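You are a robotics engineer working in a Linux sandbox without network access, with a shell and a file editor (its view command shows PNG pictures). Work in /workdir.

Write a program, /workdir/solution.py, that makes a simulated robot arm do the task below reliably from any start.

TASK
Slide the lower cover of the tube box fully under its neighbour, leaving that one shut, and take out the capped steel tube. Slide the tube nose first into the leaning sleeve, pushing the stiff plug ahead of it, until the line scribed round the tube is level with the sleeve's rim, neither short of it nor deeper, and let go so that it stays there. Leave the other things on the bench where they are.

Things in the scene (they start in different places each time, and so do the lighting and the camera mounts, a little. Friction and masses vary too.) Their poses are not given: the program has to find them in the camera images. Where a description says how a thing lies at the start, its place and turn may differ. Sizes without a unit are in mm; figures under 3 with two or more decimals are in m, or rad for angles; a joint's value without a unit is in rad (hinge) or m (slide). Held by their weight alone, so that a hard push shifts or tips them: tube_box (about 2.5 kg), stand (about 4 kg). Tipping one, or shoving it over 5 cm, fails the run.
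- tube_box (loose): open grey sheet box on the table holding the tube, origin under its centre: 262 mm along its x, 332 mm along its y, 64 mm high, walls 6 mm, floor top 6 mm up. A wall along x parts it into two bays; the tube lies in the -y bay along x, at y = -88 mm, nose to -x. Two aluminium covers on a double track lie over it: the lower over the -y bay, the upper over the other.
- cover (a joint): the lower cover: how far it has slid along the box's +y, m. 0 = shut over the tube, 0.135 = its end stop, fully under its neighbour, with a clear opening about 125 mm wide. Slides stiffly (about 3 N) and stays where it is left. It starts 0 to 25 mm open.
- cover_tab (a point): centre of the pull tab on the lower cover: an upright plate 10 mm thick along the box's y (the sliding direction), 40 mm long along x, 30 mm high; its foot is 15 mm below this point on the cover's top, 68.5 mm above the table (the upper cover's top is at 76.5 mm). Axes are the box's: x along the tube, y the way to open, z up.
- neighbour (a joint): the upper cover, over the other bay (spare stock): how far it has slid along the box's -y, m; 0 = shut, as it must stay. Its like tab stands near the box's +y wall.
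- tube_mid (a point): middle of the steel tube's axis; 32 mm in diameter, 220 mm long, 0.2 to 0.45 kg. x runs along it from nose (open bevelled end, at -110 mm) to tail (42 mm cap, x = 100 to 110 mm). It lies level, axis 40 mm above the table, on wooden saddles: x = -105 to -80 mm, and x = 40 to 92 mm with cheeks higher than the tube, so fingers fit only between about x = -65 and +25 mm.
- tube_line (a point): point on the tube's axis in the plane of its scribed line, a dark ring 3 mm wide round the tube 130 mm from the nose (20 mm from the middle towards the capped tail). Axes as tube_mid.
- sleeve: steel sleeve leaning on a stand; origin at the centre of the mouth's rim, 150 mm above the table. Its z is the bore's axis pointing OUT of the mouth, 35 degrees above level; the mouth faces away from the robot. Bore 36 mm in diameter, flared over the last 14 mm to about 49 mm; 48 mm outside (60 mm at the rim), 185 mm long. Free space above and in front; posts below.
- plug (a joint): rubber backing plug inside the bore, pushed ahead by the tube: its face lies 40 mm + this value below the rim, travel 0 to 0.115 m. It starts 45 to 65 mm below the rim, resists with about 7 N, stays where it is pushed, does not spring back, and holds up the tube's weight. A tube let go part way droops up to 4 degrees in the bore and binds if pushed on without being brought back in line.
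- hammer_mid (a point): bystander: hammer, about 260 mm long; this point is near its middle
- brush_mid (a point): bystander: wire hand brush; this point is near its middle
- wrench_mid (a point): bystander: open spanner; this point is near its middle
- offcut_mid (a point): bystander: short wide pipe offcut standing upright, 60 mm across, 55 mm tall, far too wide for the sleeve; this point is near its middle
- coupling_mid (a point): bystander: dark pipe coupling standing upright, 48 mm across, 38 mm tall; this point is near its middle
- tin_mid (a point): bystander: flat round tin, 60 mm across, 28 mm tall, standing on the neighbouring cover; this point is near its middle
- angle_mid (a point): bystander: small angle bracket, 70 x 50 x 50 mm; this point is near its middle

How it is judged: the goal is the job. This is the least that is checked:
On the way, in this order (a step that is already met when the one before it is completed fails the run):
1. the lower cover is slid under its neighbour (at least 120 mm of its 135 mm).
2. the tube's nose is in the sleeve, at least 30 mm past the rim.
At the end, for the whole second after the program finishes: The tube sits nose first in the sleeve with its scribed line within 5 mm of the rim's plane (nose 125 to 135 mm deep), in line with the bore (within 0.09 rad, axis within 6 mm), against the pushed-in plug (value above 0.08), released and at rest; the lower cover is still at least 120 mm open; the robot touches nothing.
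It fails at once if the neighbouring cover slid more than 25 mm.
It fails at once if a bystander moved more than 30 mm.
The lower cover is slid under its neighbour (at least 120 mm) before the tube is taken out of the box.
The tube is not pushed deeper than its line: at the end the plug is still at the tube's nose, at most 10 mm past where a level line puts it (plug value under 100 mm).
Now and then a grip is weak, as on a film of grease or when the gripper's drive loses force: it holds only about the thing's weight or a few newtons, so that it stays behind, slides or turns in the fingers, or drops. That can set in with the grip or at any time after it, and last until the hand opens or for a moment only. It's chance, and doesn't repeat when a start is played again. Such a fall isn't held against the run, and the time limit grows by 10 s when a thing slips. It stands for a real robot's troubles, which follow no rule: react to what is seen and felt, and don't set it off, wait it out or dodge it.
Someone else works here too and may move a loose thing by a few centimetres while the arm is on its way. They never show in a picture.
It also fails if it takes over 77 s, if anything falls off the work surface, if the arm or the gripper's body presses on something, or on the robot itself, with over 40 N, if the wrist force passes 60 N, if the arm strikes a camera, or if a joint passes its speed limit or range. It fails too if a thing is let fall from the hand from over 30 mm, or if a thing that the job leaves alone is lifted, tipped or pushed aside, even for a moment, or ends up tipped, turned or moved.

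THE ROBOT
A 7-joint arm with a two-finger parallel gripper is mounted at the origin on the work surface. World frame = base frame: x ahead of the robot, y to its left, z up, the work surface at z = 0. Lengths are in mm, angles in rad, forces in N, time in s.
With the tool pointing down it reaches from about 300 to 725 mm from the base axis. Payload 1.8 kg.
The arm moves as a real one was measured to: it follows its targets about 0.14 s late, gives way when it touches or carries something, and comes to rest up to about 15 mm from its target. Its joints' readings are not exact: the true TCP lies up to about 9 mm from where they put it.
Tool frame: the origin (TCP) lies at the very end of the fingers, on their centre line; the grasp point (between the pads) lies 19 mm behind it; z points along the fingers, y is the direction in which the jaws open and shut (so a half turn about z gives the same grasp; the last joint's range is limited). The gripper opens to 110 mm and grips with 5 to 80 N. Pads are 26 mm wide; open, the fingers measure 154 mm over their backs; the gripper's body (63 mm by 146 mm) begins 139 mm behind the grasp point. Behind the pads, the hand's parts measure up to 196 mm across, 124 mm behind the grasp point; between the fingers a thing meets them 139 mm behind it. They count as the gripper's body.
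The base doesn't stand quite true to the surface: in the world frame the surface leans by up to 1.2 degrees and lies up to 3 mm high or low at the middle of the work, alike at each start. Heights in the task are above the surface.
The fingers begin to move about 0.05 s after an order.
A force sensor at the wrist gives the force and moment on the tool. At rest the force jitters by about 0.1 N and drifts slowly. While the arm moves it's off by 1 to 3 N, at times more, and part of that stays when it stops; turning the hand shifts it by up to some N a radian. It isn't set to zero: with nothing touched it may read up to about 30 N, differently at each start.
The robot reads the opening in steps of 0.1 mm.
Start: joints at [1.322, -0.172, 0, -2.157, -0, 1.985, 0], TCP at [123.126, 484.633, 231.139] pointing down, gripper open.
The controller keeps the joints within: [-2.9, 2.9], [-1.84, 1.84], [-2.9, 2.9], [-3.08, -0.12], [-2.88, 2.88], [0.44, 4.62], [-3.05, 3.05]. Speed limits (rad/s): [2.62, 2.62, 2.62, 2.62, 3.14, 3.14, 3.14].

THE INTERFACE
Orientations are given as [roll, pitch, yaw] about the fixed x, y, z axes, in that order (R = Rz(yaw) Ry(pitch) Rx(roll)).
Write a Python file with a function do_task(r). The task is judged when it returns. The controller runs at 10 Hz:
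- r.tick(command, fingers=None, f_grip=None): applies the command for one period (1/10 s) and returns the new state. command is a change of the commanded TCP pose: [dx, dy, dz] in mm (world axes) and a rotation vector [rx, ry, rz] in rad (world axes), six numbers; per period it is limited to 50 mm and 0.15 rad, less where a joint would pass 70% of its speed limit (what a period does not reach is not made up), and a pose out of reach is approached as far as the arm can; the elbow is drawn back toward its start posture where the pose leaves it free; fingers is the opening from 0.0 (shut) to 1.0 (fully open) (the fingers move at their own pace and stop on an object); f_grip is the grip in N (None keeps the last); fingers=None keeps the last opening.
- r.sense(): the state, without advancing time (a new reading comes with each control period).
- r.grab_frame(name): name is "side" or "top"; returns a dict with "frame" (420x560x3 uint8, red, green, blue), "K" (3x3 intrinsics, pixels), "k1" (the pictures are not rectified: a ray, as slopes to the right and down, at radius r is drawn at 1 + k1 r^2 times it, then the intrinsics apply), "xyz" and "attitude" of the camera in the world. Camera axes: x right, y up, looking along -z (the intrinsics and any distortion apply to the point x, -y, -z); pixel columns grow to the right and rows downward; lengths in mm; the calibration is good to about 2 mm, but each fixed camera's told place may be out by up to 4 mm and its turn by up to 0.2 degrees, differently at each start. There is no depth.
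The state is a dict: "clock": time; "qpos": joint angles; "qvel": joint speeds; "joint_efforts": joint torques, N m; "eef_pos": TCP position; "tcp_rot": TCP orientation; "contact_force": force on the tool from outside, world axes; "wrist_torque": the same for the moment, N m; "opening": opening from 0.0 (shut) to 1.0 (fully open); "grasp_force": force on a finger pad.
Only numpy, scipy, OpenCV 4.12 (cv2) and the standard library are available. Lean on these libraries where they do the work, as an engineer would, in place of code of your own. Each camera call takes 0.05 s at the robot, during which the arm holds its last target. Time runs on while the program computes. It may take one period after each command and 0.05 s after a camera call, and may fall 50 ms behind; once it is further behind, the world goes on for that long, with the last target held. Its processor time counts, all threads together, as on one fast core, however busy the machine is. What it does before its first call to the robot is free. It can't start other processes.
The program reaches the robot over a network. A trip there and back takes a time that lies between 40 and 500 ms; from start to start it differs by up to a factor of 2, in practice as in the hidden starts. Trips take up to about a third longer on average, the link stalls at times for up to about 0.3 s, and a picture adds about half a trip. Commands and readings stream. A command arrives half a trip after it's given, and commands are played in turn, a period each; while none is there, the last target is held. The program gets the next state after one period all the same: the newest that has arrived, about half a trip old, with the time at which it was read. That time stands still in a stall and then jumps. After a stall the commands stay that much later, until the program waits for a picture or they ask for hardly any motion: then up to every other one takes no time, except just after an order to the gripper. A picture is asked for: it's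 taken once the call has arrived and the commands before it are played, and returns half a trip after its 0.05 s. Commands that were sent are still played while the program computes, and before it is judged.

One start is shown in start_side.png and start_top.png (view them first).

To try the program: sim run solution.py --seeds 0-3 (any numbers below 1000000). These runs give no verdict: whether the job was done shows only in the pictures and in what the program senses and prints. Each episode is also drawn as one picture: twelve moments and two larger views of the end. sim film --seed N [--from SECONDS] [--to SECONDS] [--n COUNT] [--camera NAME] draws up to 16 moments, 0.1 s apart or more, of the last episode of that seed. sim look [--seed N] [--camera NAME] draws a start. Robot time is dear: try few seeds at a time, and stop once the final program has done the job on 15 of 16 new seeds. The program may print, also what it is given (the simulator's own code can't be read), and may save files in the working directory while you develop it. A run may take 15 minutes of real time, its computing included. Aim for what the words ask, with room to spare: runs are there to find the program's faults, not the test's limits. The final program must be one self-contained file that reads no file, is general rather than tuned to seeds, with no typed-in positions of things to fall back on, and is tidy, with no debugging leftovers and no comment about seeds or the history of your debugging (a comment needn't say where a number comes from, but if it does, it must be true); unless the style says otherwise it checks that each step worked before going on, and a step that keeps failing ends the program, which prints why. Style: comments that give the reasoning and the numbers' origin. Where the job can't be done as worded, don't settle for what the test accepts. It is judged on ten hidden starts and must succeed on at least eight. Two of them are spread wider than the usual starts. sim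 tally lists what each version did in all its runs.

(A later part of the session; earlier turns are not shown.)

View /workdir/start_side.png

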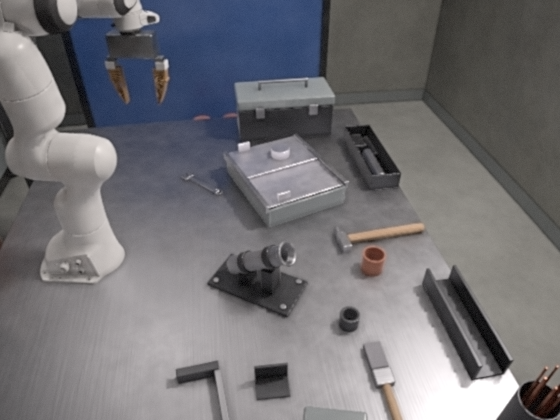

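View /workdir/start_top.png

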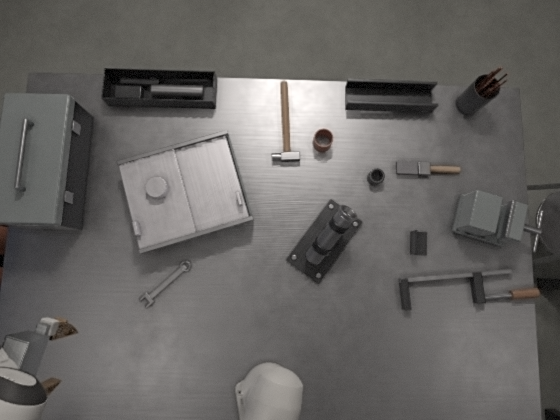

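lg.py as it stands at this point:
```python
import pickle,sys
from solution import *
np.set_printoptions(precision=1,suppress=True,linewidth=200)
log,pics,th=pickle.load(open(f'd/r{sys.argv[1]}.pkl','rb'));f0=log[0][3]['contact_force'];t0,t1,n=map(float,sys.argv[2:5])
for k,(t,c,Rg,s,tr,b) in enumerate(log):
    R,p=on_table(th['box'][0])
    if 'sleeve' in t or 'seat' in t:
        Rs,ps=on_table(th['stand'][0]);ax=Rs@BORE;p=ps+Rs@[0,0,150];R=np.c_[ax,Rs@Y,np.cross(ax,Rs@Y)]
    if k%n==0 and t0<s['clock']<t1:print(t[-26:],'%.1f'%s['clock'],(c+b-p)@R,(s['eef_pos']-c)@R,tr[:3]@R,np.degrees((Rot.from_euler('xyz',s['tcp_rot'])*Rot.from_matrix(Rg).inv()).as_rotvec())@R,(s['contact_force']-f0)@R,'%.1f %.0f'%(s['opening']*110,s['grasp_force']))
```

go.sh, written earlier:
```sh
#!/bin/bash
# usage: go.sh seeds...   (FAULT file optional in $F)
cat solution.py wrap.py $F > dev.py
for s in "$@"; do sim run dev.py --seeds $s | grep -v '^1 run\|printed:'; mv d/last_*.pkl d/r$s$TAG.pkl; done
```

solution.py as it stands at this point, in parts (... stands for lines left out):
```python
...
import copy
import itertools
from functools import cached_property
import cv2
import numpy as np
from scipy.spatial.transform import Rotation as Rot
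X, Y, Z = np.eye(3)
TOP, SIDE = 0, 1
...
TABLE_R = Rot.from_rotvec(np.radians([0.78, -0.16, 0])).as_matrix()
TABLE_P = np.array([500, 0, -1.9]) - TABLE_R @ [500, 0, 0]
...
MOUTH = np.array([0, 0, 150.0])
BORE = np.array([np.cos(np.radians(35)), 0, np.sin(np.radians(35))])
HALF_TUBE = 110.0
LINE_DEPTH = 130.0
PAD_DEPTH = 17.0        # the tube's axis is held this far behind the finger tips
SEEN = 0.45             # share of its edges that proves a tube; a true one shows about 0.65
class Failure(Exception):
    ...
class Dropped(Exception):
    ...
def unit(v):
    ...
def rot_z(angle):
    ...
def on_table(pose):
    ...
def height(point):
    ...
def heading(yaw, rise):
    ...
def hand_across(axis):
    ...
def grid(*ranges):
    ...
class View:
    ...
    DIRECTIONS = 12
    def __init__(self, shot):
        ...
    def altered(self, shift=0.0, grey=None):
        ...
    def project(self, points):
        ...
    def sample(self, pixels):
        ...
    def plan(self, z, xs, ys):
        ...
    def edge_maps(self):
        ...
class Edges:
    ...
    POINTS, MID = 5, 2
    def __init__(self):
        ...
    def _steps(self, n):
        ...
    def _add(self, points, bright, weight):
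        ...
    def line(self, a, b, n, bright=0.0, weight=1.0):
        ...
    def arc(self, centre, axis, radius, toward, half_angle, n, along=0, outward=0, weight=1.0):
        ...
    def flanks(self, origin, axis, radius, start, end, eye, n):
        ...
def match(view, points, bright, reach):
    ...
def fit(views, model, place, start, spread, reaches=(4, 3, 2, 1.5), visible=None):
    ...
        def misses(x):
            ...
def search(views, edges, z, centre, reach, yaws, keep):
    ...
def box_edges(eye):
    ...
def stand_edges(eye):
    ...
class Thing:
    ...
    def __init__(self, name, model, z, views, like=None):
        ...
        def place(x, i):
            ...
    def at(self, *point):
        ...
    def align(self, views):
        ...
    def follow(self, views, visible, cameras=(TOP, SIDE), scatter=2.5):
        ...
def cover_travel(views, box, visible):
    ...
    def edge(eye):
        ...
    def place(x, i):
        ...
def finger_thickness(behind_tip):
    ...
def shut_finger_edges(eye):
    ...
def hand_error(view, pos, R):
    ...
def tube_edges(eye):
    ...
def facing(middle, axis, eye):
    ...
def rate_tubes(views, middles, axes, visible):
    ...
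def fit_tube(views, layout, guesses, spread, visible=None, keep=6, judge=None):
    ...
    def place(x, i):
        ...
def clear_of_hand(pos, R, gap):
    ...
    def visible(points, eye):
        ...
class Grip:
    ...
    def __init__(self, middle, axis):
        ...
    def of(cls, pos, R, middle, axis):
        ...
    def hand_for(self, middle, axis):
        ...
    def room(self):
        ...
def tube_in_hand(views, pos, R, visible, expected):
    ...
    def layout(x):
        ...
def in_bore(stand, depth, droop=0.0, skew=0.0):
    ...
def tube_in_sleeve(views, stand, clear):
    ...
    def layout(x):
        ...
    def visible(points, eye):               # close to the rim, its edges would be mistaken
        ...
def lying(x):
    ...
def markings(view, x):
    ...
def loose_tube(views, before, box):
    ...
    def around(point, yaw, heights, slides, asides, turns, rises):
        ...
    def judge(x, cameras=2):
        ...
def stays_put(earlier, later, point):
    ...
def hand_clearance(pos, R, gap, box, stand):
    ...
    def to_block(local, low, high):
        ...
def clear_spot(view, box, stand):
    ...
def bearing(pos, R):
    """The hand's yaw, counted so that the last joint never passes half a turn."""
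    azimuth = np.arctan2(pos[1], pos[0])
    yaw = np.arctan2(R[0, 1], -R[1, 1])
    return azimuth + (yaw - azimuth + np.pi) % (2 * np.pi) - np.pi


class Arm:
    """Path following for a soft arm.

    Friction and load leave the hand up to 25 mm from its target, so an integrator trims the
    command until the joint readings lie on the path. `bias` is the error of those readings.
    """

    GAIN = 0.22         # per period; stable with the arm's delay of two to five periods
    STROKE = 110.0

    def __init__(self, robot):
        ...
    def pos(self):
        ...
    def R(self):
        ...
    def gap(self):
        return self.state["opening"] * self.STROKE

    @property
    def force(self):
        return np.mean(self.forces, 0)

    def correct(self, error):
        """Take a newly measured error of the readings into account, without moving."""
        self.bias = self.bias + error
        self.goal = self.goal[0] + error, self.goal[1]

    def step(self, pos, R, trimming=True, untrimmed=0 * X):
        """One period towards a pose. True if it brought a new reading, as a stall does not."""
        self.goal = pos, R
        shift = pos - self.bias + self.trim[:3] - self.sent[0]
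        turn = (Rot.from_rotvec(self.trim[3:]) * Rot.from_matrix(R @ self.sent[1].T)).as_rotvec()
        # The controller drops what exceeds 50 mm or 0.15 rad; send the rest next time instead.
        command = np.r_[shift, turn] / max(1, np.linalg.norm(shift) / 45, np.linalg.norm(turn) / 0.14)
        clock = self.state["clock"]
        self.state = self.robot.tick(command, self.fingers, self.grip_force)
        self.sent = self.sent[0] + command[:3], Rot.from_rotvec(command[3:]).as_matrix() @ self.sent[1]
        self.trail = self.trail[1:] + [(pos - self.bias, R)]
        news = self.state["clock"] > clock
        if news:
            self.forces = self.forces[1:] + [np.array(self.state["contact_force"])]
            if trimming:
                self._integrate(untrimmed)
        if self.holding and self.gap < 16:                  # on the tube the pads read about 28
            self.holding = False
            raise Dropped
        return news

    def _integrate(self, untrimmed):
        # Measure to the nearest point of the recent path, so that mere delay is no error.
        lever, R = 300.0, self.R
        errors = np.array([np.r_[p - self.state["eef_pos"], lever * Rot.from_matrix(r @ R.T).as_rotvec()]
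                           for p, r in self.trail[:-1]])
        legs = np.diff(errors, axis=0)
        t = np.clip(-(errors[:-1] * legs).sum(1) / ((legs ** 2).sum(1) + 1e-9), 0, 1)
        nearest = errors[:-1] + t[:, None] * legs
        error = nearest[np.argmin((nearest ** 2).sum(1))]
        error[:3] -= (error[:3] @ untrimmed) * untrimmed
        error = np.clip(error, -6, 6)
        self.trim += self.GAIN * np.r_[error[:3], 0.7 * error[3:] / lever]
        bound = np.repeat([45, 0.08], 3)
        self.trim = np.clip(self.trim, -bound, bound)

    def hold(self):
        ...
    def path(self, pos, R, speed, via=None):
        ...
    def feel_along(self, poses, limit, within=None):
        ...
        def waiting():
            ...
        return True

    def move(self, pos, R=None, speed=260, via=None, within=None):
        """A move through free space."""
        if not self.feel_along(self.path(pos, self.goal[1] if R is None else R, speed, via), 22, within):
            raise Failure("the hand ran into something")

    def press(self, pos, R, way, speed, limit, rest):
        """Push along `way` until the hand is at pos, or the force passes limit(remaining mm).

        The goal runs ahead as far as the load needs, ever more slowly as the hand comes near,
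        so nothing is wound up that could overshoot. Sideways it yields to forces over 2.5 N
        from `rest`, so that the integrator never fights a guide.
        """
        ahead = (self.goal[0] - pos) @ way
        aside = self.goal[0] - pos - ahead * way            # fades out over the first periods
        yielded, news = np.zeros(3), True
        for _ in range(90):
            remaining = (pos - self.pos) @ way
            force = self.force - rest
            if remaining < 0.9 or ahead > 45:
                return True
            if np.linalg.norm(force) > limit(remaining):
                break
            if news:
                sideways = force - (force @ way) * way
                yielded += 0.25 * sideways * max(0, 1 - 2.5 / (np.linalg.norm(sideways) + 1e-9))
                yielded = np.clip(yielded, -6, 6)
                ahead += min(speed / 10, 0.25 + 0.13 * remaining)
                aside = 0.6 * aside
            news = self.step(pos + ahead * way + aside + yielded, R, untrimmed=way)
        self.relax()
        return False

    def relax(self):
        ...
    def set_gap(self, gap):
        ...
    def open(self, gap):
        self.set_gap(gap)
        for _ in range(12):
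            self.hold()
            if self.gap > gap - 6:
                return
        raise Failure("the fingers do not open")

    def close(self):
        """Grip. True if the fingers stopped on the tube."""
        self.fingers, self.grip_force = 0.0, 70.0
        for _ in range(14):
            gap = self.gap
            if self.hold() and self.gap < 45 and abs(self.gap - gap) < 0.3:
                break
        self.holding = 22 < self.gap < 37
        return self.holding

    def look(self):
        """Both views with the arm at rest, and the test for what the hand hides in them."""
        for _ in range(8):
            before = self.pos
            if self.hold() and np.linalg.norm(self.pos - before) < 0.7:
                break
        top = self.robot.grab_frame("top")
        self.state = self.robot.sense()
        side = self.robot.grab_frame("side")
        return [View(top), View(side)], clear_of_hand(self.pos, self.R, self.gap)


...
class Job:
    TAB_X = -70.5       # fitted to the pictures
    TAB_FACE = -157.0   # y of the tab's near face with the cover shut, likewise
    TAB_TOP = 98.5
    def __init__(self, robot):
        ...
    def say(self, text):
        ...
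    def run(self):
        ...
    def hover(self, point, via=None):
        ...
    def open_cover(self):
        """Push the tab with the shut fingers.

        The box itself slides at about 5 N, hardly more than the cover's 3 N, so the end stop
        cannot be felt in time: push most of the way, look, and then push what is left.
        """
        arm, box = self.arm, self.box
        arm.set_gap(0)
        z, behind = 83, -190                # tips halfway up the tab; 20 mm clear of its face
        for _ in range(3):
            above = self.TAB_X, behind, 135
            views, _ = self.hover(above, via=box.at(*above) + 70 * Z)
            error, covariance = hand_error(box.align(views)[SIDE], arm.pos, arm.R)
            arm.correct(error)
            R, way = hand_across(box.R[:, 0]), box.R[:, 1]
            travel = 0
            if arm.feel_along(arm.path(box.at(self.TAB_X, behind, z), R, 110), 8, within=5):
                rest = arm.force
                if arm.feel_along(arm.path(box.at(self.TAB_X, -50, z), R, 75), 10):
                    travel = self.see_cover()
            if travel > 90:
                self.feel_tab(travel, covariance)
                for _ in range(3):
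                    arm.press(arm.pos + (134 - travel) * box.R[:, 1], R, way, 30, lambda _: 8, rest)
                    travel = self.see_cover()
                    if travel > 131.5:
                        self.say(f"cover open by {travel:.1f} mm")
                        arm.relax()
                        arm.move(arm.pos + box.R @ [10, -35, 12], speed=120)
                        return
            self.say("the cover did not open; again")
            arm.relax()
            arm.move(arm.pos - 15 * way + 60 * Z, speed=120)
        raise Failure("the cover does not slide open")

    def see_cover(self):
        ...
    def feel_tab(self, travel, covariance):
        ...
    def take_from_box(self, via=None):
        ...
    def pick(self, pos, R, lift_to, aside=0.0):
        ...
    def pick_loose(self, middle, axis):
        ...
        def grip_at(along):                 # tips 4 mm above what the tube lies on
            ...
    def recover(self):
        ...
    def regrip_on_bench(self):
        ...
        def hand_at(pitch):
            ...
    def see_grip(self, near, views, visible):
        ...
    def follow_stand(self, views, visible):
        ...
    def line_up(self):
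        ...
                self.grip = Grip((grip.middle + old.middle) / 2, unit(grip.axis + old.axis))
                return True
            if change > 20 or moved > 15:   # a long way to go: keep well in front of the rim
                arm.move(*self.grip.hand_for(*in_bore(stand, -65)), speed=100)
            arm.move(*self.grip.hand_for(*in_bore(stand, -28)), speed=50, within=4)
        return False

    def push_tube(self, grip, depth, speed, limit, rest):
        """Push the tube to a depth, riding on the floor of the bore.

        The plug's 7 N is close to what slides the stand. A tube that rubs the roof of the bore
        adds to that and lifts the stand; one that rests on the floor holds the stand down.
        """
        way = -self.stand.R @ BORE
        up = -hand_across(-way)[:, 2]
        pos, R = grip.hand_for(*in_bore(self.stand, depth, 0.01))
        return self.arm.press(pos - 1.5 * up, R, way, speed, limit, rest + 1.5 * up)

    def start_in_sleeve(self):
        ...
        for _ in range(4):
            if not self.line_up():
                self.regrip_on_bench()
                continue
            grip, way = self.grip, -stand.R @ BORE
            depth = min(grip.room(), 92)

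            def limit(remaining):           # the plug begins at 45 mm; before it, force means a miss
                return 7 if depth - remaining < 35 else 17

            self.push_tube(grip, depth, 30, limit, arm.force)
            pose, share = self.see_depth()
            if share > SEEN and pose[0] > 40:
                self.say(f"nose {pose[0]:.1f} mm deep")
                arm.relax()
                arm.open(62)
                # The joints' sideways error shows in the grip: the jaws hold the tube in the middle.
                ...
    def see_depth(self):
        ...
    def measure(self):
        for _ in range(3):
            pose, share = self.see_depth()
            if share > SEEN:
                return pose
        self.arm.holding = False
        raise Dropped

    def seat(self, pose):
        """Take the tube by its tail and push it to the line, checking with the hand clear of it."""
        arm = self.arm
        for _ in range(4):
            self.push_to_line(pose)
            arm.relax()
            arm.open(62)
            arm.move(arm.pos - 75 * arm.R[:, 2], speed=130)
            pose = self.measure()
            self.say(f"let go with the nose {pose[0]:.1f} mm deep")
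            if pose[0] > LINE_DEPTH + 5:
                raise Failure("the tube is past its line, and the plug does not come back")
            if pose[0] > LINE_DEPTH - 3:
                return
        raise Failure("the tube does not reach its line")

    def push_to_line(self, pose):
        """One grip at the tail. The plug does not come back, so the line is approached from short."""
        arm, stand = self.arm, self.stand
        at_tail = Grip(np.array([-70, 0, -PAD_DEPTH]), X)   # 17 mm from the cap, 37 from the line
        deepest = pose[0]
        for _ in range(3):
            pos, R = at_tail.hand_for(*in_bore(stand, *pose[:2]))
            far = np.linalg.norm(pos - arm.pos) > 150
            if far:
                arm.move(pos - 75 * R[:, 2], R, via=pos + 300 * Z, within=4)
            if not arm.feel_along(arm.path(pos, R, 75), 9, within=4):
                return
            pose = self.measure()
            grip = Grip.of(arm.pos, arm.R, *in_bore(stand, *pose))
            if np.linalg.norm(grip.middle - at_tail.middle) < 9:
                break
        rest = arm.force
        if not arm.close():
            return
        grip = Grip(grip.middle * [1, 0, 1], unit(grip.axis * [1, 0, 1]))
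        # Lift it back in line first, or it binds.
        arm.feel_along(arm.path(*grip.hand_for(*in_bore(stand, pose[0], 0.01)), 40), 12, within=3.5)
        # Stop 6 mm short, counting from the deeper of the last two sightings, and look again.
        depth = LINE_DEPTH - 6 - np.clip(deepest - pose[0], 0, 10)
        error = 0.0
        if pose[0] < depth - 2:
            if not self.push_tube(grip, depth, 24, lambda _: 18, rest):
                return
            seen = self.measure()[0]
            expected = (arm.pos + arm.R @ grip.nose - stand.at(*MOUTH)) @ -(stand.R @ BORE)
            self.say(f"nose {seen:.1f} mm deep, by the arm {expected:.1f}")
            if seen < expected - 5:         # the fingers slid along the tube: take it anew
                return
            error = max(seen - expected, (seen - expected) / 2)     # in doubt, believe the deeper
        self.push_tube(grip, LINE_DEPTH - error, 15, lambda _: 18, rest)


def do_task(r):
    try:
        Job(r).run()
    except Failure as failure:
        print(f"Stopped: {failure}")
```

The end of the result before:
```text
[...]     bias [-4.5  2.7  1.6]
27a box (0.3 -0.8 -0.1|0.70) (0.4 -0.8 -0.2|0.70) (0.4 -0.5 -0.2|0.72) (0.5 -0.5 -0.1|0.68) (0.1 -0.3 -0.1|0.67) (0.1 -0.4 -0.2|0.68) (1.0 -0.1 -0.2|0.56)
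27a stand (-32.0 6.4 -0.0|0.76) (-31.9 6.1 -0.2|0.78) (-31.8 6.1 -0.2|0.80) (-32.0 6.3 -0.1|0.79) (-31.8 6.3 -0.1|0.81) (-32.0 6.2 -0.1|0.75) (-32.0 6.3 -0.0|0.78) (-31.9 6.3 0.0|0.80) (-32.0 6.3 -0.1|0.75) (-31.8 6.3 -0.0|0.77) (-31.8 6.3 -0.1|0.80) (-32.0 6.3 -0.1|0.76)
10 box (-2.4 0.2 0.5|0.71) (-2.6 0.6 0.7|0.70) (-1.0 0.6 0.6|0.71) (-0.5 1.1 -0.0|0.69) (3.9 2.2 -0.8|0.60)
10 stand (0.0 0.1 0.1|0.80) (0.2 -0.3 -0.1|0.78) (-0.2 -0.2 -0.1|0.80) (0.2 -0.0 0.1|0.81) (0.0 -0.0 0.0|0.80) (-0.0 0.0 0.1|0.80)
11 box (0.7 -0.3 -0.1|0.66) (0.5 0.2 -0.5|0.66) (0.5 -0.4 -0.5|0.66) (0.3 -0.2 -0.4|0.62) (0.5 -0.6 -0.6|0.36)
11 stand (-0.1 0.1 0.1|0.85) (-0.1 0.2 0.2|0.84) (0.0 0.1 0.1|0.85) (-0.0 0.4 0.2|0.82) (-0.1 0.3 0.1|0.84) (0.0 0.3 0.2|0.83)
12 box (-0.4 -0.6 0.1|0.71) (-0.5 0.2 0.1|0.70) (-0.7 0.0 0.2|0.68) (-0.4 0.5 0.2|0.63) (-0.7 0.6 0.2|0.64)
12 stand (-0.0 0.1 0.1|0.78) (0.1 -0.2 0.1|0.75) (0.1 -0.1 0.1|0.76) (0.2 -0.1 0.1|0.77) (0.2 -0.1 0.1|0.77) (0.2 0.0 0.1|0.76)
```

```bash
cd /workdir; python3 lg.py 27a 50 79 5 | cut -c12-;echo; python3 lg.py 29d 50 56 5| cut -c12-; echo;  python3 lg.py 12 26 41 3| cut -c12-
```

```text
o_line/close 50.6 [ 91.2  -0.  -25.7] [ 0.7 -0.3 -4.1] [ 6.4  1.5 -5.7] [-0.2  0.1 -0.5] [-0.3 -0.7  0.6] 26.6 51
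o_line 51.1 [ 92.3  -0.  -23.7] [-0.3 -0.3 -6.1] [ 6.2  1.5 -4.8] [-0.2  1.7 -0.5] [-0.4 -0.8  0.6] 27.1 43
o_line 51.6 [ 93.4  -0.  -21.7] [-0.2 -0.  -9. ] [5.1 1.7 0.7] [-0.1  1.6 -0.3] [-2.6 -0.8  2.5] 27.1 43
o_line 52.1 [ 93.4  -0.  -21.7] [-0.2  0.5 -6.6] [4.6 1.6 8.9] [-0.   1.3 -0. ] [-1.8 -0.2 -0.8] 27.1 43
push_tube/press 52.6 [ 88.6   0.  -22.8] [4.9 0.5 0.9] [ 4.7  1.  13.2] [0.  0.4 0. ] [-1.1 -0.5 -1.6] 27.1 43
push_tube/press 53.1 [ 76.6   0.  -23.7] [16.8  0.4  3.7] [ 4.7  0.5 12.3] [ 0.1 -1.1 -0. ] [ 2.2 -1.1 -1.5] 27.1 43
push_tube/press 53.6 [ 64.6  -0.  -24.3] [25.2  0.4  3.7] [4.7 0.1 8.4] [ 0.1 -1.2 -0. ] [ 3.5 -0.8 -1.3] 27.1 43
push_tube/press 54.1 [ 52.6  -0.1 -24.4] [27.   0.1  1.2] [ 4.7 -0.1  6. ] [ 0.1 -0.6 -0. ] [ 4.7 -0.3  0.6] 27.1 43
push_tube/press 54.6 [ 40.9  -0.1 -24.4] [27.5 -0.1  0.3] [ 4.7 -0.1  5.1] [ 0.1 -0.2 -0. ] [ 4.7 -0.3  1. ] 27.1 43
push_tube/press 55.1 [ 35.   -0.1 -24.4] [24.   0.  -0.2] [ 4.7 -0.1  5.1] [0.2 0.  0. ] [ 3.8 -1.  -0.1] 27.1 43
56.2 [ 56.3   1.2 -24.6] [0.4 0.  0.2] [ 4.7 -0.3  5.3] [-0.   0.1  0. ] [ 0.5 -0.3 -0.6] 27.1 43
 56.3   1.2 -21.4] [ 0.  -0.3 -3. ] [ 4.7 -0.3  5.3] [-0.1  1.   0. ] [-0.4 -0.6  0.2] 61.9 0
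58.   0.8 38.9] [  8.2  -1.2 -34.4] [3.2 0.3 5.3] [-0.4  1.   0. ] [-0.1  0.7 -1.4] 62.0 0
/see_depth/look 57.7 [58.3  0.8 50.6] [ 2.2 -0.9 -0.2] [-3.   1.7  5. ] [-0.5 -0.   0.3] [-0.6 -0.   0.4] 62.0 0
o_line 58.7 [60.1  0.7 46.3] [-4.1 -1.2  3. ] [-2.5  2.   5.3] [-0.5  0.1  0.3] [-0.2 -0.6  0.1] 62.0 0
o_line 59.2 [74.7  0.4 11.8] [-17.3  -0.3  28.9] [1.  3.4 6.3] [-0.2 -0.9 -0. ] [-0.6  0.2  0.7] 62.0 0
o_line 59.6 [ 89.3   0.  -22.7] [-15.    0.9  30.4] [4.4 3.2 7.1] [ 0.1 -1.1 -0.1] [-0.2 -1.2  0.2] 62.0 0
o_line 60.2 [ 91.1  -0.  -27. ] [-3.6  0.9  9.6] [5.6 2.4 6.8] [ 0.2 -0.4 -0. ] [-0.5 -0.7 -0.4] 62.0 0
o_line 60.7 [ 91.1  -0.  -27. ] [-2.2  0.9  7.3] [ 8.2  1.3 -1.9] [ 0.2 -0.3 -0. ] [-0.3 -1.   0.8] 62.0 0
/see_depth/look 61.2 [ 91.1  -0.  -27. ] [-0.   0.7 -1.6] [ 9.4  0.7 -5.5] [ 0.1 -0.  -0. ] [-0.3 -0.3  0.2] 62.0 0
o_line/close 62.2 [ 91.1  -0.  -27. ] [ 0.8  0.7 -2.5] [ 9.4  0.7 -5.5] [ 0.1 -0.  -0. ] [-0.4 -0.2  0.5] 25.8 70
o_line 62.7 [ 92.2  -0.  -23.9] [-0.1  0.7 -5.7] [ 9.2  0.6 -4.9] [ 0.1  1.7 -0. ] [-2.5 -0.6  0.6] 28.8 19
o_line 63.2 [ 93.4  -0.  -20.8] [ 3.2  1.3 -9.9] [ 6.4 -0.3  0.4] [ 0.3  0.6 -0. ] [-1.7 -1.   1.7] 28.8 19
o_line 63.7 [ 93.4  -0.  -20.8] [ 3.2  1.2 -6.9] [ 4.  -1.   8.9] [ 0.3  0.4 -0. ] [-1.6 -0.8 -1.5] 28.8 19
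push_tube/press 64.2 [ 91.    0.  -21.4] [5.3 1.3 1.9] [ 0.7 -2.3 12.6] [ 0.3 -0.1  0.2] [ 0.1 -0.5 -1.3] 28.8 19
push_tube/press 64.7 [ 79.   -0.  -22.4] [11.3  0.7  2. ] [ 0.7 -3.8 10.6] [ 0.2 -0.4  0.5] [ 1.8 -0.6 -1. ] 28.8 19
push_tube/press 65.2 [ 67.   -0.  -22.5] [13.2  0.3  1.9] [ 0.7 -4.3  9.3] [ 0.1 -0.3  0.2] [ 1.3 -0.3  0.1] 28.8 19
push_tube/press 65.7 [ 55.3  -0.  -22.5] [13.   0.2  0.6] [ 0.7 -4.6  7.6] [ 0.  -0.1  0.1] [ 2.2 -0.3  0.7] 28.8 19
push_tube/press 66.2 [ 49.1  -0.  -22.5] [10.1 -0.  -0.2] [ 0.7 -4.7  7.4] [0. 0. 0.] [ 1.7 -0.7  0.2] 28.8 19
67.2 [ 56.3  -0.1 -22.6] [ 0.  -0.   0.1] [ 0.7 -4.7  7.6] [-0. -0. -0.] [ 0.8 -0.4 -0.6] 28.8 19
 56.3  -0.1 -19.4] [-0.3 -0.3 -3.2] [ 0.7 -4.7  7.6] [-0.  0. -0.] [-0.4 -0.5  0.1] 61.9 0
56.7 -0.2 40.7] [  5.6  -2.4 -33.4] [-0.  -3.8  7.6] [-0.4  0.4  0. ] [ 0.2 -0.7 -0.4] 62.0 0
/see_depth/look 68.7 [56.7 -0.3 52.4] [ 0.7 -5.2  2.6] [-4.5 -1.7  7.6] [-0.9 -0.3  0. ] [-0.9 -0.9  0.1] 62.0 0
o_line 69.6 [58.7 -0.3 48.2] [-5.3 -5.3  5.7] [-3.8 -0.5  7.2] [-0.9 -0.1  0. ] [-0.6 -0.4  0. ] 62.0 0
o_line 70.2 [74.1 -0.1 14.7] [-19.5  -1.3  31.7] [0.3 4.2 6.1] [-0.4 -0.7 -0.3] [-0.6 -0.3  0.3] 62.0 0
o_line 70.7 [ 89.5  -0.  -18.9] [-13.8   1.7  26. ] [3.7 3.5 7.5] [ 0.1 -0.4 -0.5] [-0.5  0.7 -0.3] 62.0 0
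o_line 71.2 [ 91.4  -0.  -23.1] [-4.4  0.6  9.6] [4.9 2.1 7.4] [ 0.1 -0.  -0.1] [-0.5 -0.2  0.2] 62.0 0
o_line 71.7 [ 91.4  -0.  -23.1] [-2.6  0.7  7.5] [ 7.7  1.  -1.4] [ 0.2 -0.2 -0.1] [-0.6 -0.4  0.6] 62.0 0
/see_depth/look 72.2 [ 91.4  -0.  -23.1] [-0.3  0.9 -1.4] [ 9.1  0.5 -5.1] [ 0.1  0.  -0. ] [-0.6 -0.5  0.2] 62.0 0
o_line/close 73.2 [ 91.4  -0.  -23.1] [ 0.4  0.8 -2.1] [ 9.1  0.5 -5.1] [ 0.1  0.  -0. ] [-0.3 -0.5 -0.2] 25.8 70
o_line 73.7 [ 92.6  -0.  -20. ] [ 1.7  1.2 -6.2] [ 7.9 -0.4 -2.5] [ 0.2  0.8 -0. ] [-1.9 -1.2  1.1] 25.8 70
o_line 74.2 [ 92.6  -0.  -20. ] [ 1.7  1.2 -6.2] [ 5.8 -1.7  3.5] [ 0.2  0.7 -0. ] [-1.1 -1.2  1.3] 25.8 70
o_line 74.7 [ 92.6  -0.  -20. ] [ 1.2  1.2 -2.9] [ 3.9 -3.   9.5] [ 0.3  0.2 -0. ] [-1.1 -0.6 -0.7] 25.8 70
push_tube/press 75.2 [ 80.6  -0.  -21.2] [11.9  1.3  1.3] [ 3.7 -4.4 11.4] [ 0.3 -0.7  0.2] [ 1.4 -0.2 -0.5] 25.8 70
push_tube/press 75.7 [ 68.6   0.  -21.3] [23.8  1.1  3.8] [ 3.7 -5.7  9.1] [ 0.2 -1.4  0.4] [ 4.8  0.4 -0.6] 25.8 70
push_tube/press 76.2 [ 56.6  -0.  -21.3] [34.7  0.2  3.4] [ 3.7 -6.5  5.1] [ 0.1 -1.6  0.1] [ 7.4  0.1 -0.1] 25.8 70
push_tube/press 76.7 [ 44.6  -0.  -21.3] [41.6 -0.1  1.9] [ 3.7 -6.6  1.5] [ 0.1 -1.4  0. ] [6.8 0.2 0.8] 25.8 70
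push_tube/press 77.2 [ 35.   -0.  -21.3] [37.2 -0.2 -1.5] [ 3.7 -6.5  1.4] [ 0.1 -0.3 -0. ] [7.1 0.3 0.7] 25.8 70
push_tube/press 77.7 [ 25.7   0.  -21.3] [36.2 -0.2 -0.3] [ 3.7 -6.2  2.6] [0.  0.2 0. ] [6.5 0.2 0.6] 25.8 70
/see_depth/look 78.2 [ 23.6  -0.  -21.3] [30.5 -0.2  0.1] [ 3.7 -6.1  2.8] [-0.   0.3  0. ] [6.3 0.1 0.6] 25.8 70

o_line/close 50.9 [ 92.8   0.  -26. ] [ 0.4  0.8 -3. ] [ 6.2  1.1 -4.3] [-0.1 -0.   0. ] [ 0.3  0.  -0.5] 33.0 2
o_line 51.4 [ 93.1   0.  -25. ] [ 0.1  0.9 -3.9] [ 6.2  1.1 -4.3] [-0.1  0.6  0. ] [ 0.8 -1.2 -0.2] 29.2 14
o_line 51.9 [ 94.7   0.  -19.7] [  3.4   1.8 -11. ] [ 4.3 -0.   0.2] [0.2 1.3 0.6] [-0.1 -1.3  0.9] 29.2 14
o_line 52.4 [ 94.7   0.  -19.7] [ 3.3  1.3 -7.3] [ 1.3 -0.9  8.8] [0.1 1.  0.3] [ 1.  -1.6 -1.6] 29.2 14
push_tube/press 52.9 [ 89.9   0.  -20.7] [6.3 0.4 1.8] [-1.4 -1.9 12.7] [-0.   0.1  0. ] [ 1.7 -1.4 -1.1] 29.2 14
push_tube/press 53.4 [ 77.9   0.  -21.2] [9.2 0.3 2.5] [-1.4 -2.2 11.3] [ 0.1 -0.3 -0. ] [ 2.1 -1.1 -0.1] 29.2 14
push_tube/press 53.9 [ 65.9   0.  -21.2] [9.5 0.3 1.2] [-1.4 -2.6  9.1] [ 0.  -0.2 -0. ] [ 2.6 -1.3  0.3] 29.2 14
push_tube/press 54.4 [ 55.8   0.  -21.2] [ 8.2  0.3 -0.3] [-1.4 -2.9  8.6] [ 0. -0. -0.] [ 2.2 -1.3  0.5] 29.2 14
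push_tube/press 54.9 [ 51.8   0.  -21.2] [ 5.7  0.3 -0.1] [-1.4 -3.2  9. ] [ 0.  0. -0.] [ 2.  -0.6 -0. ] 29.2 14
55.9 [ 55.9   0.3 -21.2] [-0.   0.   0.1] [-1.4 -3.3  9. ] [ 0. -0. -0.] [ 1.7 -0.8 -0.6] 29.2 14

push_tube/press 26.2 [ 84.4  -0.4 -20. ] [ 7.1 -1.1  2.1] [ 5.2  4.6 12.3] [-0.3 -0.3  0.2] [-0.8 -0.5  0.2] 28.3 70
push_tube/press 26.5 [ 75.4  -0.4 -20. ] [ 6.4 -1.4  1.1] [ 5.2  5.4 11.2] [-0.2 -0.1  0.2] [-0.4 -0.6  0.6] 28.3 70
push_tube/press 26.8 [ 66.4  -0.4 -20. ] [ 7.6 -1.4  1. ] [ 5.2  6.3 10.5] [-0.2 -0.2  0.1] [ 0.1 -1.5  1.3] 28.3 70
push_tube/press 27.1 [ 57.4  -0.4 -20. ] [ 8.1 -1.4  1. ] [5.2 7.3 9.9] [-0.2 -0.2  0. ] [ 0.  -1.1  1.4] 28.3 70
push_tube/press 27.4 [ 48.4  -0.4 -20. ] [ 8.8 -1.5  0.9] [5.2 8.2 9.2] [-0.2 -0.2  0. ] [-0.5 -1.1  1.8] 28.3 70
push_tube/press 27.7 [ 39.4  -0.4 -20. ] [16.7 -0.8  2. ] [5.2 9.  8.4] [-0.4 -0.8  0.2] [ 2.8 -1.5  0. ] 28.3 70
push_tube/press 28.0 [ 30.4  -0.4 -20. ] [25.6 -0.7  3. ] [5.2 9.5 6.9] [-0.4 -1.3  0.2] [ 5.2 -1.2 -0.3] 28.3 70
push_tube/press 28.3 [ 21.6  -0.4 -20. ] [29.3 -0.8  2.4] [ 5.2 10.   4.9] [-0.3 -1.1  0.2] [ 6.4 -1.6 -0.1] 28.3 70
push_tube/press 28.6 [ 15.3  -0.4 -20. ] [28.1 -1.   1.3] [ 5.2 10.6  3.7] [-0.2 -0.7  0.1] [ 5.3 -1.1  0.7] 28.3 70
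push_tube/press 28.9 [ 11.4  -0.4 -20. ] [27.1 -1.2  1. ] [ 5.2 11.3  2.9] [-0.2 -0.4 -0.1] [ 5.8 -2.   1.2] 28.3 70
push_tube/press 29.2 [  9.2  -0.5 -19.9] [26.8 -1.2  0.8] [ 5.2 12.2  2.3] [-0.1 -0.4 -0.2] [ 5.8 -2.   1.6] 28.3 70
push_tube/press 29.5 [  7.8  -0.8 -19.7] [26.9 -1.   0.5] [ 5.2 13.   1.7] [-0.1 -0.3 -0.2] [ 6.  -2.2  2.1] 28.3 70
eeve/relax 30.5 [ 34.5  -1.7 -19.2] [-0.  0.  0.] [ 5.2 13.6  1.3] [0. 0. 0.] [ 6.  -2.2  1.9] 28.3 70
eeve 30.8 [ 34.5  -1.7 -19.2] [0.3 0.8 0.2] [ 5.2 13.6  1.3] [0.3 0.5 0.6] [-0.1 -3.9  1.5] 28.3 70
o_line 31.1 [ 35.8  -1.3 -18.7] [-2.1 12.5 -1.1] [ 5.2 13.6  1.3] [1.3 1.  0.5] [ 0.5 -0.1  0.7] 61.7 0
o_line 31.4 [ 52.4  -0.9 -20.8] [-14.3  14.6   1.8] [4.7 8.6 3.1] [ 1.4 -0.1  0.4] [-0.2 -0.2  0.6] 62.0 0
o_line 31.7 [ 76.3  -0.4 -23.9] [-18.3  13.2  10.3] [3.7 3.8 2.9] [ 1.5 -1.6  0.1] [ 1.1 -0.   0.6] 62.0 0
o_line 32.0 [ 92.9  -0.  -26. ] [-14.6   9.9  10.6] [ 2.  -0.3 -0.7] [ 1.  -1.4 -0. ] [-0.1  0.1 -0. ] 62.0 0
o_line 32.3 [ 94.3  -0.  -26.2] [-2.9  5.3  3. ] [ 0.9 -4.2 -4.3] [ 0.3 -0.4 -0.1] [ 1.1 -0.1  1. ] 62.0 0
o_line 32.6 [ 94.3  -0.  -26.2] [-4.4  0.6 -2.7] [ 1.2 -6.7 -4.7] [-0.1  0.2 -0.2] [ 0.   0.6 -0.2] 62.0 0
o_line 32.9 [ 94.3  -0.  -26.2] [-3.9 -1.8 -2.7] [ 4.1 -6.6 -2.8] [-0.3  0.1 -0.3] [-0.1  0.5  0.2] 62.0 0
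/see_depth/look 33.2 [ 94.3  -0.  -26.2] [-1.2 -2.  -1.8] [ 6.2 -5.3 -1.2] [-0.3  0.  -0.2] [ 0.   0.5 -0.5] 62.0 0
/see_depth/look 33.5 [ 94.3  -0.  -26.2] [ 1.3 -1.2 -1. ] [ 6.2 -5.3 -1.2] [-0.2  0.  -0.1] [-0.2  0.2  0.2] 62.0 0
o_line/close 34.5 [ 94.3  -0.  -26.2] [ 1.5 -1.2 -0.8] [ 6.2 -5.3 -1.2] [-0.3  0.  -0.1] [0.2 0.2 0.1] 45.0 0
o_line 34.8 [ 94.6  -0.  -25.2] [ 1.2 -1.2 -1.7] [ 6.2 -5.3 -1.2] [-0.3  0.5 -0. ] [ 0.1  0.3 -0.2] 28.3 70
o_line 35.1 [ 97.1   0.  -17.8] [-0.9 -2.  -9.1] [ 5.1 -4.5 -0.7] [-0.1  3.3 -0.4] [-1.3  0.5  0.2] 28.3 70
o_line 35.4 [ 97.4   0.  -16.8] [-0.6 -3.6 -9.4] [ 4.1 -2.5  0.9] [-0.   2.1 -0.8] [-0.8  1.8  2.2] 28.3 70
o_line 35.7 [ 97.4   0.  -16.8] [-0.6 -2.9 -7.5] [ 3.8 -0.3  4.4] [-0.1  1.8 -0.6] [-0.7  0.7  0.4] 28.3 70
o_line 36.0 [ 97.4   0.  -16.8] [-0.6 -2.3 -5.3] [4.1 1.5 8.8] [-0.3  1.4 -0.2] [-1.   1.  -0.9] 28.3 70
o_line 36.3 [ 97.4   0.  -16.8] [-0.5 -1.4 -2.3] [ 4.5  2.9 11.6] [-0.4  0.9  0.2] [-0.7  0.3 -2.3] 28.3 70
push_tube/press 36.6 [ 90.2   0.  -18.7] [ 6.8 -0.6  1.5] [ 4.6  3.6 12.6] [-0.4  0.1  0.4] [ 0.7 -0.1 -2.5] 28.3 70
push_tube/press 36.9 [ 83.   -0.  -19.9] [14.2 -0.8  4. ] [ 4.6  4.  12.5] [-0.4 -0.7  0.3] [ 2.3  0.2 -1.7] 28.3 70
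push_tube/press 37.2 [ 75.8  -0.  -20.4] [21.4 -1.   5.7] [ 4.6  4.6 10.7] [-0.4 -1.2  0.2] [ 4.8 -0.  -1.3] 28.3 70
push_tube/press 37.5 [ 68.6  -0.1 -20.7] [26.2 -0.9  5.3] [4.6 5.2 7.6] [-0.3 -1.2  0.2] [ 6.  -0.4 -1.3] 28.3 70
push_tube/press 37.8 [ 61.4  -0.1 -20.9] [33.  -0.9  5.2] [4.6 5.9 4.5] [-0.3 -1.3  0.1] [ 8.  -0.5 -0.5] 28.3 70
push_tube/press 38.1 [ 54.2  -0.1 -20.9] [39.8 -0.8  4.9] [4.6 6.5 1.3] [-0.3 -1.4  0.1] [ 9.5 -0.7  0.3] 28.3 70
push_tube/press 38.4 [ 47.   -0.1 -20.9] [46.6 -0.7  4.7] [ 4.6  7.  -1.9] [-0.2 -1.5  0.1] [11.  -0.7  0.4] 28.3 70
push_tube/press 38.7 [ 39.8  -0.1 -20.9] [46.  -0.6  2.6] [ 4.6  7.4 -4.9] [-0.1 -0.9  0.1] [ 8.2 -1.5  1.6] 28.3 70
push_tube/press 39.0 [ 33.   -0.1 -20.9] [37.  -0.7 -1.5] [ 4.6  7.8 -5.4] [-0.   0.2  0. ] [ 7.9 -0.7  4.6] 28.3 70
push_tube/press 39.3 [ 28.2  -0.2 -20.5] [39.6 -0.7 -1.9] [ 4.6  8.3 -4.4] [ 0.1  0.2 -0. ] [ 8.6 -0.7  4.9] 28.3 70
push_tube/press 39.6 [ 24.8  -0.4 -19.7] [37.6 -0.3 -2.3] [ 4.6  8.8 -3.5] [0.  0.3 0. ] [ 7.8 -0.9  3.5] 28.3 70
/see_depth/look 39.9 [ 23.7  -0.4 -19.7] [33.4 -0.2 -2.1] [ 4.6  9.1 -2.7] [-0.   0.4  0.1] [ 7.3 -0.8  3.1] 28.3 70
push_tube/press 40.8 [ 23.1  -0.3 -19. ] [32.  -0.2 -2.6] [ 4.6  9.1 -2.7] [-0.   0.4  0.1] [ 7.2 -1.   3. ] 28.3 70
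```

```bash
cd /workdir; python3 - <<'E'
exec(open('ed.py').read())
rep("untrimmed=0 * X):","untrimmed=()):")
rep("""        error[:3] -= (error[:3] @ untrimmed) * untrimmed
""","""        for direction in untrimmed:
            error[:3] -= (error[:3] @ direction) * direction
""")
i=s.index("    def press(");j=s.index("    def relax")
s=s[:i]+'''    def press(self, pos, R, way, speed, rest, stop, guided=0.0):
        """Push along `way` until the hand is at pos; False if stop(remaining mm, force N) ends it.

        The goal runs ahead as far as the load needs, ever more slowly as the hand comes near,
        so nothing is wound up that could overshoot. So that the integrator does not fight a
        guide, the goal yields to sideways forces over 2.5 N from `rest`, and over the last
        `guided` mm the jaws' direction, in which the arm is softest, is left to the guide.
        """
        ahead = (self.goal[0] - pos) @ way
        aside = self.goal[0] - pos - ahead * way            # fades out over the first periods
        yielded, news = np.zeros(3), True
        for _ in range(90):
            remaining = (pos - self.pos) @ way
            force = self.force - rest
            if remaining < 0.9:
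                return True
            if ahead > 45 or stop(remaining, np.linalg.norm(force)):
                break
            if news:
                sideways = force - (force @ way) * way
                yielded += 0.25 * sideways * max(0, 1 - 2.5 / (np.linalg.norm(sideways) + 1e-9))
                yielded = np.clip(yielded, -6, 6)
                ahead += min(speed / 10, 0.25 + 0.13 * remaining)
                aside = 0.6 * aside
            news = self.step(pos + ahead * way + aside + yielded, R,
                             untrimmed=[way, R[:, 1]] if remaining < guided else [way])
        self.relax()
        return False

'''+s[j:]
i=s.index("    def close(self)");j=s.index("    def look(")
s=s[:i]+'''    def close(self):
        """Grip, and grip anew if the pads feel weak. True if they hold the tube firmly."""
        for _ in range(3):
            self.fingers, self.grip_force = 0.0, self.GRIP
            for _ in range(14):
                gap = self.gap
                if self.hold() and self.gap < 40 and abs(self.gap - gap) < 0.3:
                    break
            if not 22 < self.gap < 37:
                return False
            if not self.weak:
                self.holding = True
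                return True
            self.open(50)
        return False

'''+s[j:]
rep("    STROKE = 110.0\n","    STROKE = 110.0\n    GRIP = 70.0         # near the most, for the pads' friction must also keep the tube from turning\n")
rep("""    def correct(self, error):""",'''    @property
    def weak(self):
        return self.state["grasp_force"] < 0.75 * self.GRIP

    def correct(self, error):''')
rep("""                    arm.press(arm.pos + (134 - travel) * box.R[:, 1], R, way, 30, lambda _: 8, rest)
""","""                    arm.press(arm.pos + (134.5 - travel) * way, R, way, 30, rest,
                              stop=lambda _, force: force > 8)
""")
rep("def push_tube(self, grip, depth, speed, limit, rest):","def push_tube(self, grip, depth, speed, rest, stop):")
rep("way, speed, limit, rest + 1.5 * up)","way, speed, rest + 1.5 * up, stop, guided=depth - 20)")
rep("""            def limit(remaining):           # the plug begins at 45 mm; before it, force means a miss
                return 7 if depth - remaining < 35 else 17

            self.push_tube(grip, depth, 30, limit, arm.force)
""","""            def stop(remaining, force):     # the plug begins at 45 mm; before it, force means a miss
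                return force > (7 if depth - remaining < 35 else 15)

            self.push_tube(grip, depth, 30, arm.force, stop)
""")
i=s.index("    def seat(");j=s.index("def do_task")
s=s[:i]+'''    def seat(self, pose):
        """Take the tube by its tail and push it to the line; check with the hand clear of it."""
        arm = self.arm
        for _ in range(6):
            done, pose = self.push_to_line(*self.reach_tail(pose))
            arm.relax()
            arm.open(62)
            if not done:
                self.say(f"the push ended with the nose about {pose[0]:.0f} mm deep; gripping anew")
                continue
            arm.move(arm.pos - 75 * arm.R[:, 2], speed=130)
            pose = self.measure()
            self.say(f"let go with the nose {pose[0]:.1f} mm deep")
            if pose[0] > LINE_DEPTH + 5:
                raise Failure("the tube is past its line, and the plug does not come back")
            if pose[0] > LINE_DEPTH - 3:
                return
        raise Failure("the tube does not reach its line")

    def reach_tail(self, pose):
        """Bring the open fingers round the tail. Returns the tube's pose and the grip to come."""
        arm, stand = self.arm, self.stand
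        wanted = Grip(np.array([-70, 0, -PAD_DEPTH]), X)    # pads 17 mm off the cap, 37 off the line
        for _ in range(3):
            pos, R = wanted.hand_for(*in_bore(stand, *pose[:2]))
            if np.linalg.norm(pos - arm.pos) > 150:
                arm.move(pos - 75 * R[:, 2], R, via=pos + 300 * Z, within=4)
            arm.feel_along(arm.path(pos, R, 75), 9, within=4)
            pose = self.measure()
            grip = Grip.of(arm.pos, arm.R, *in_bore(stand, *pose))
            if np.linalg.norm(grip.middle - wanted.middle) < 9:
                # The closing jaws will centre the tube and turn it square.
                return pose, Grip(grip.middle * [1, 0, 1], unit(grip.axis * [1, 0, 1]))
        raise Failure("cannot get the fingers round the tube's tail")

    def push_to_line(self, pose, grip):
        """One grip and push. Returns whether it got to the line, and the tube's pose as known."""
        arm, stand = self.arm, self.stand
        rest = arm.force

        def stop(_, force):                 # it binds, or the grip has gone weak
            return force > 15 or arm.weak

        def depth_by_arm():
            return (stand.at(*MOUTH) - arm.pos - arm.R @ grip.nose) @ stand.R @ BORE

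        if not arm.close():
            return False, pose
        # Turn the drooping tube back in line, or it binds. The soft arm stays a few mm low,
        # which is wanted: under the plug's load it rises by about as much.
        arm.feel_along(arm.path(*grip.hand_for(*in_bore(stand, pose[0], 0.01)), 40), 12)
        # The plug does not come back, so stop short and measure again before the last 7 mm.
        error = 0.0
        if pose[0] < LINE_DEPTH - 9:
            pushed = self.push_tube(grip, LINE_DEPTH - 7, 24, rest, stop)
            pose = self.measure()
            error = pose[0] - depth_by_arm()
            if not pushed or error < -5:    # the latter: the fingers have slid along the tube
                return False, pose
        # Where camera and arm differ a little, lean to the one that says deeper.
        return self.push_tube(grip, LINE_DEPTH + 0.5 - max(error, error / 2), 15, rest, stop), pose


'''+s[j:]
save()
E
./go.sh 12 13 14 15 16 17; OMP_NUM_THREADS=1 python3 chk.py 12 13 14 15 16 17 | grep stand; sim tally | tail -2
```

```text
seed 12: ran (42.56 s, 2.57 s of it while the program computed)
  peaks (forces smoothed over 0.04 s; joint_speed as a share of its limit): {'wrist_N': 6.38, 'joint_speed': 0.25}
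     10.3 s  cover open by 133.6 mm
     17.2 s  tube lifted
     30.3 s  nose 83.7 mm deep
     40.8 s  let go with the nose 130.9 mm deep
    bias [-4.   2.7  1.1]
seed 13: ran (46.09 s, 2.69 s of it while the program computed)
  peaks (forces smoothed over 0.04 s; joint_speed as a share of its limit): {'wrist_N': 7.82, 'joint_speed': 0.23}; upsets: ['stand was moved 32 mm at 20.7 s']
     10.2 s  cover open by 134.8 mm
     17.8 s  tube lifted
     22.6 s  the stand has moved by 32 mm
     33.5 s  nose 91.3 mm deep
     44.4 s  let go with the nose 130.3 mm deep
    bias [ 1.1 -1.2 -2.3]
seed 14: ran (41.38 s, 2.26 s of it while the program computed)
  peaks (forces smoothed over 0.04 s; joint_speed as a share of its limit): {'wrist_N': 6.5, 'joint_speed': 0.27}
     10.1 s  cover open by 134.5 mm
     17.1 s  tube lifted
     28.6 s  nose 84.4 mm deep
     39.7 s  let go with the nose 130.0 mm deep
    bias [-2.4  1.1 -1.2]
seed 15: ran (44.35 s, 2.3 s of it while the program computed)
  peaks (forces smoothed over 0.04 s; joint_speed as a share of its limit): {'wrist_N': 6.36, 'joint_speed': 0.27}
     12.7 s  cover open by 134.2 mm
     19.6 s  tube lifted
     32.3 s  nose 86.8 mm deep
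     42.6 s  let go with the nose 130.1 mm deep
    bias [-1.7 -0.2  2.9]
seed 16: ran (42.78 s, 2.51 s of it while the program computed)
  peaks (forces smoothed over 0.04 s; joint_speed as a share of its limit): {'wrist_N': 6.52, 'joint_speed': 0.26}; upsets: ['stand was moved 20 mm at 5.6 s']
     10.6 s  cover open by 135.0 mm
     17.2 s  tube lifted
     20.8 s  the stand has moved by 20 mm
     30.1 s  nose 85.7 mm deep
     41.1 s  let go with the nose 130.1 mm deep
    bias [-3.6 -5.2 -1.2]
seed 17: ran (41.57 s, 2.32 s of it while the program computed)
  peaks (forces smoothed over 0.04 s; joint_speed as a share of its limit): {'wrist_N': 6.43, 'joint_speed': 0.21}
     10.4 s  cover open by 134.5 mm
     16.4 s  tube lifted
     29.1 s  nose 86.8 mm deep
     39.8 s  let go with the nose 130.9 mm deep
    bias [-5.3  1.2  0.8]
12 stand (0.1 -0.2 0.0|0.78) (0.2 -0.1 0.0|0.76) (0.1 -0.1 0.1|0.77) (0.1 0.1 0.1|0.77) (0.2 -0.0 0.1|0.77) (0.1 0.0 0.1|0.77)
13 stand (20.3 -24.9 0.0|0.77) (20.4 -24.8 0.1|0.78) (20.4 -24.8 0.0|0.77) (20.4 -24.6 0.0|0.76) (20.4 -24.7 0.1|0.77) (20.3 -24.8 0.0|0.75)
14 stand (0.0 0.2 0.1|0.81) (-0.0 0.3 0.2|0.79) (0.1 0.2 0.2|0.79) (-0.1 0.1 0.1|0.78) (0.0 0.2 0.1|0.79) (0.0 0.3 0.1|0.77)
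15 stand (0.0 0.1 0.1|0.73) (-0.1 0.2 0.0|0.73) (-0.0 -0.1 0.0|0.77) (-0.0 -0.0 0.0|0.76) (-0.0 -0.0 -0.1|0.75) (0.1 -0.0 -0.1|0.73)
16 stand (19.8 4.9 -0.0|0.76) (19.7 4.9 0.0|0.75) (19.7 5.0 -0.0|0.76) (19.8 5.1 0.1|0.74) (19.7 5.0 0.1|0.75) (19.6 5.1 0.1|0.72)
17 stand (0.0 -0.0 0.1|0.74) (0.4 -0.1 -0.0|0.73) (-0.0 -0.1 -0.0|0.73) (0.1 -0.1 0.0|0.72) (0.1 -0.2 -0.1|0.73) (0.1 0.0 -0.0|0.73)
version 17, dev.py: 6 runs, on seeds 12-17; peak wrist force 8 N, highest fall 1 mm, largest shift of a thing to be left alone 0 mm
The program as it stands hasn't run.
```

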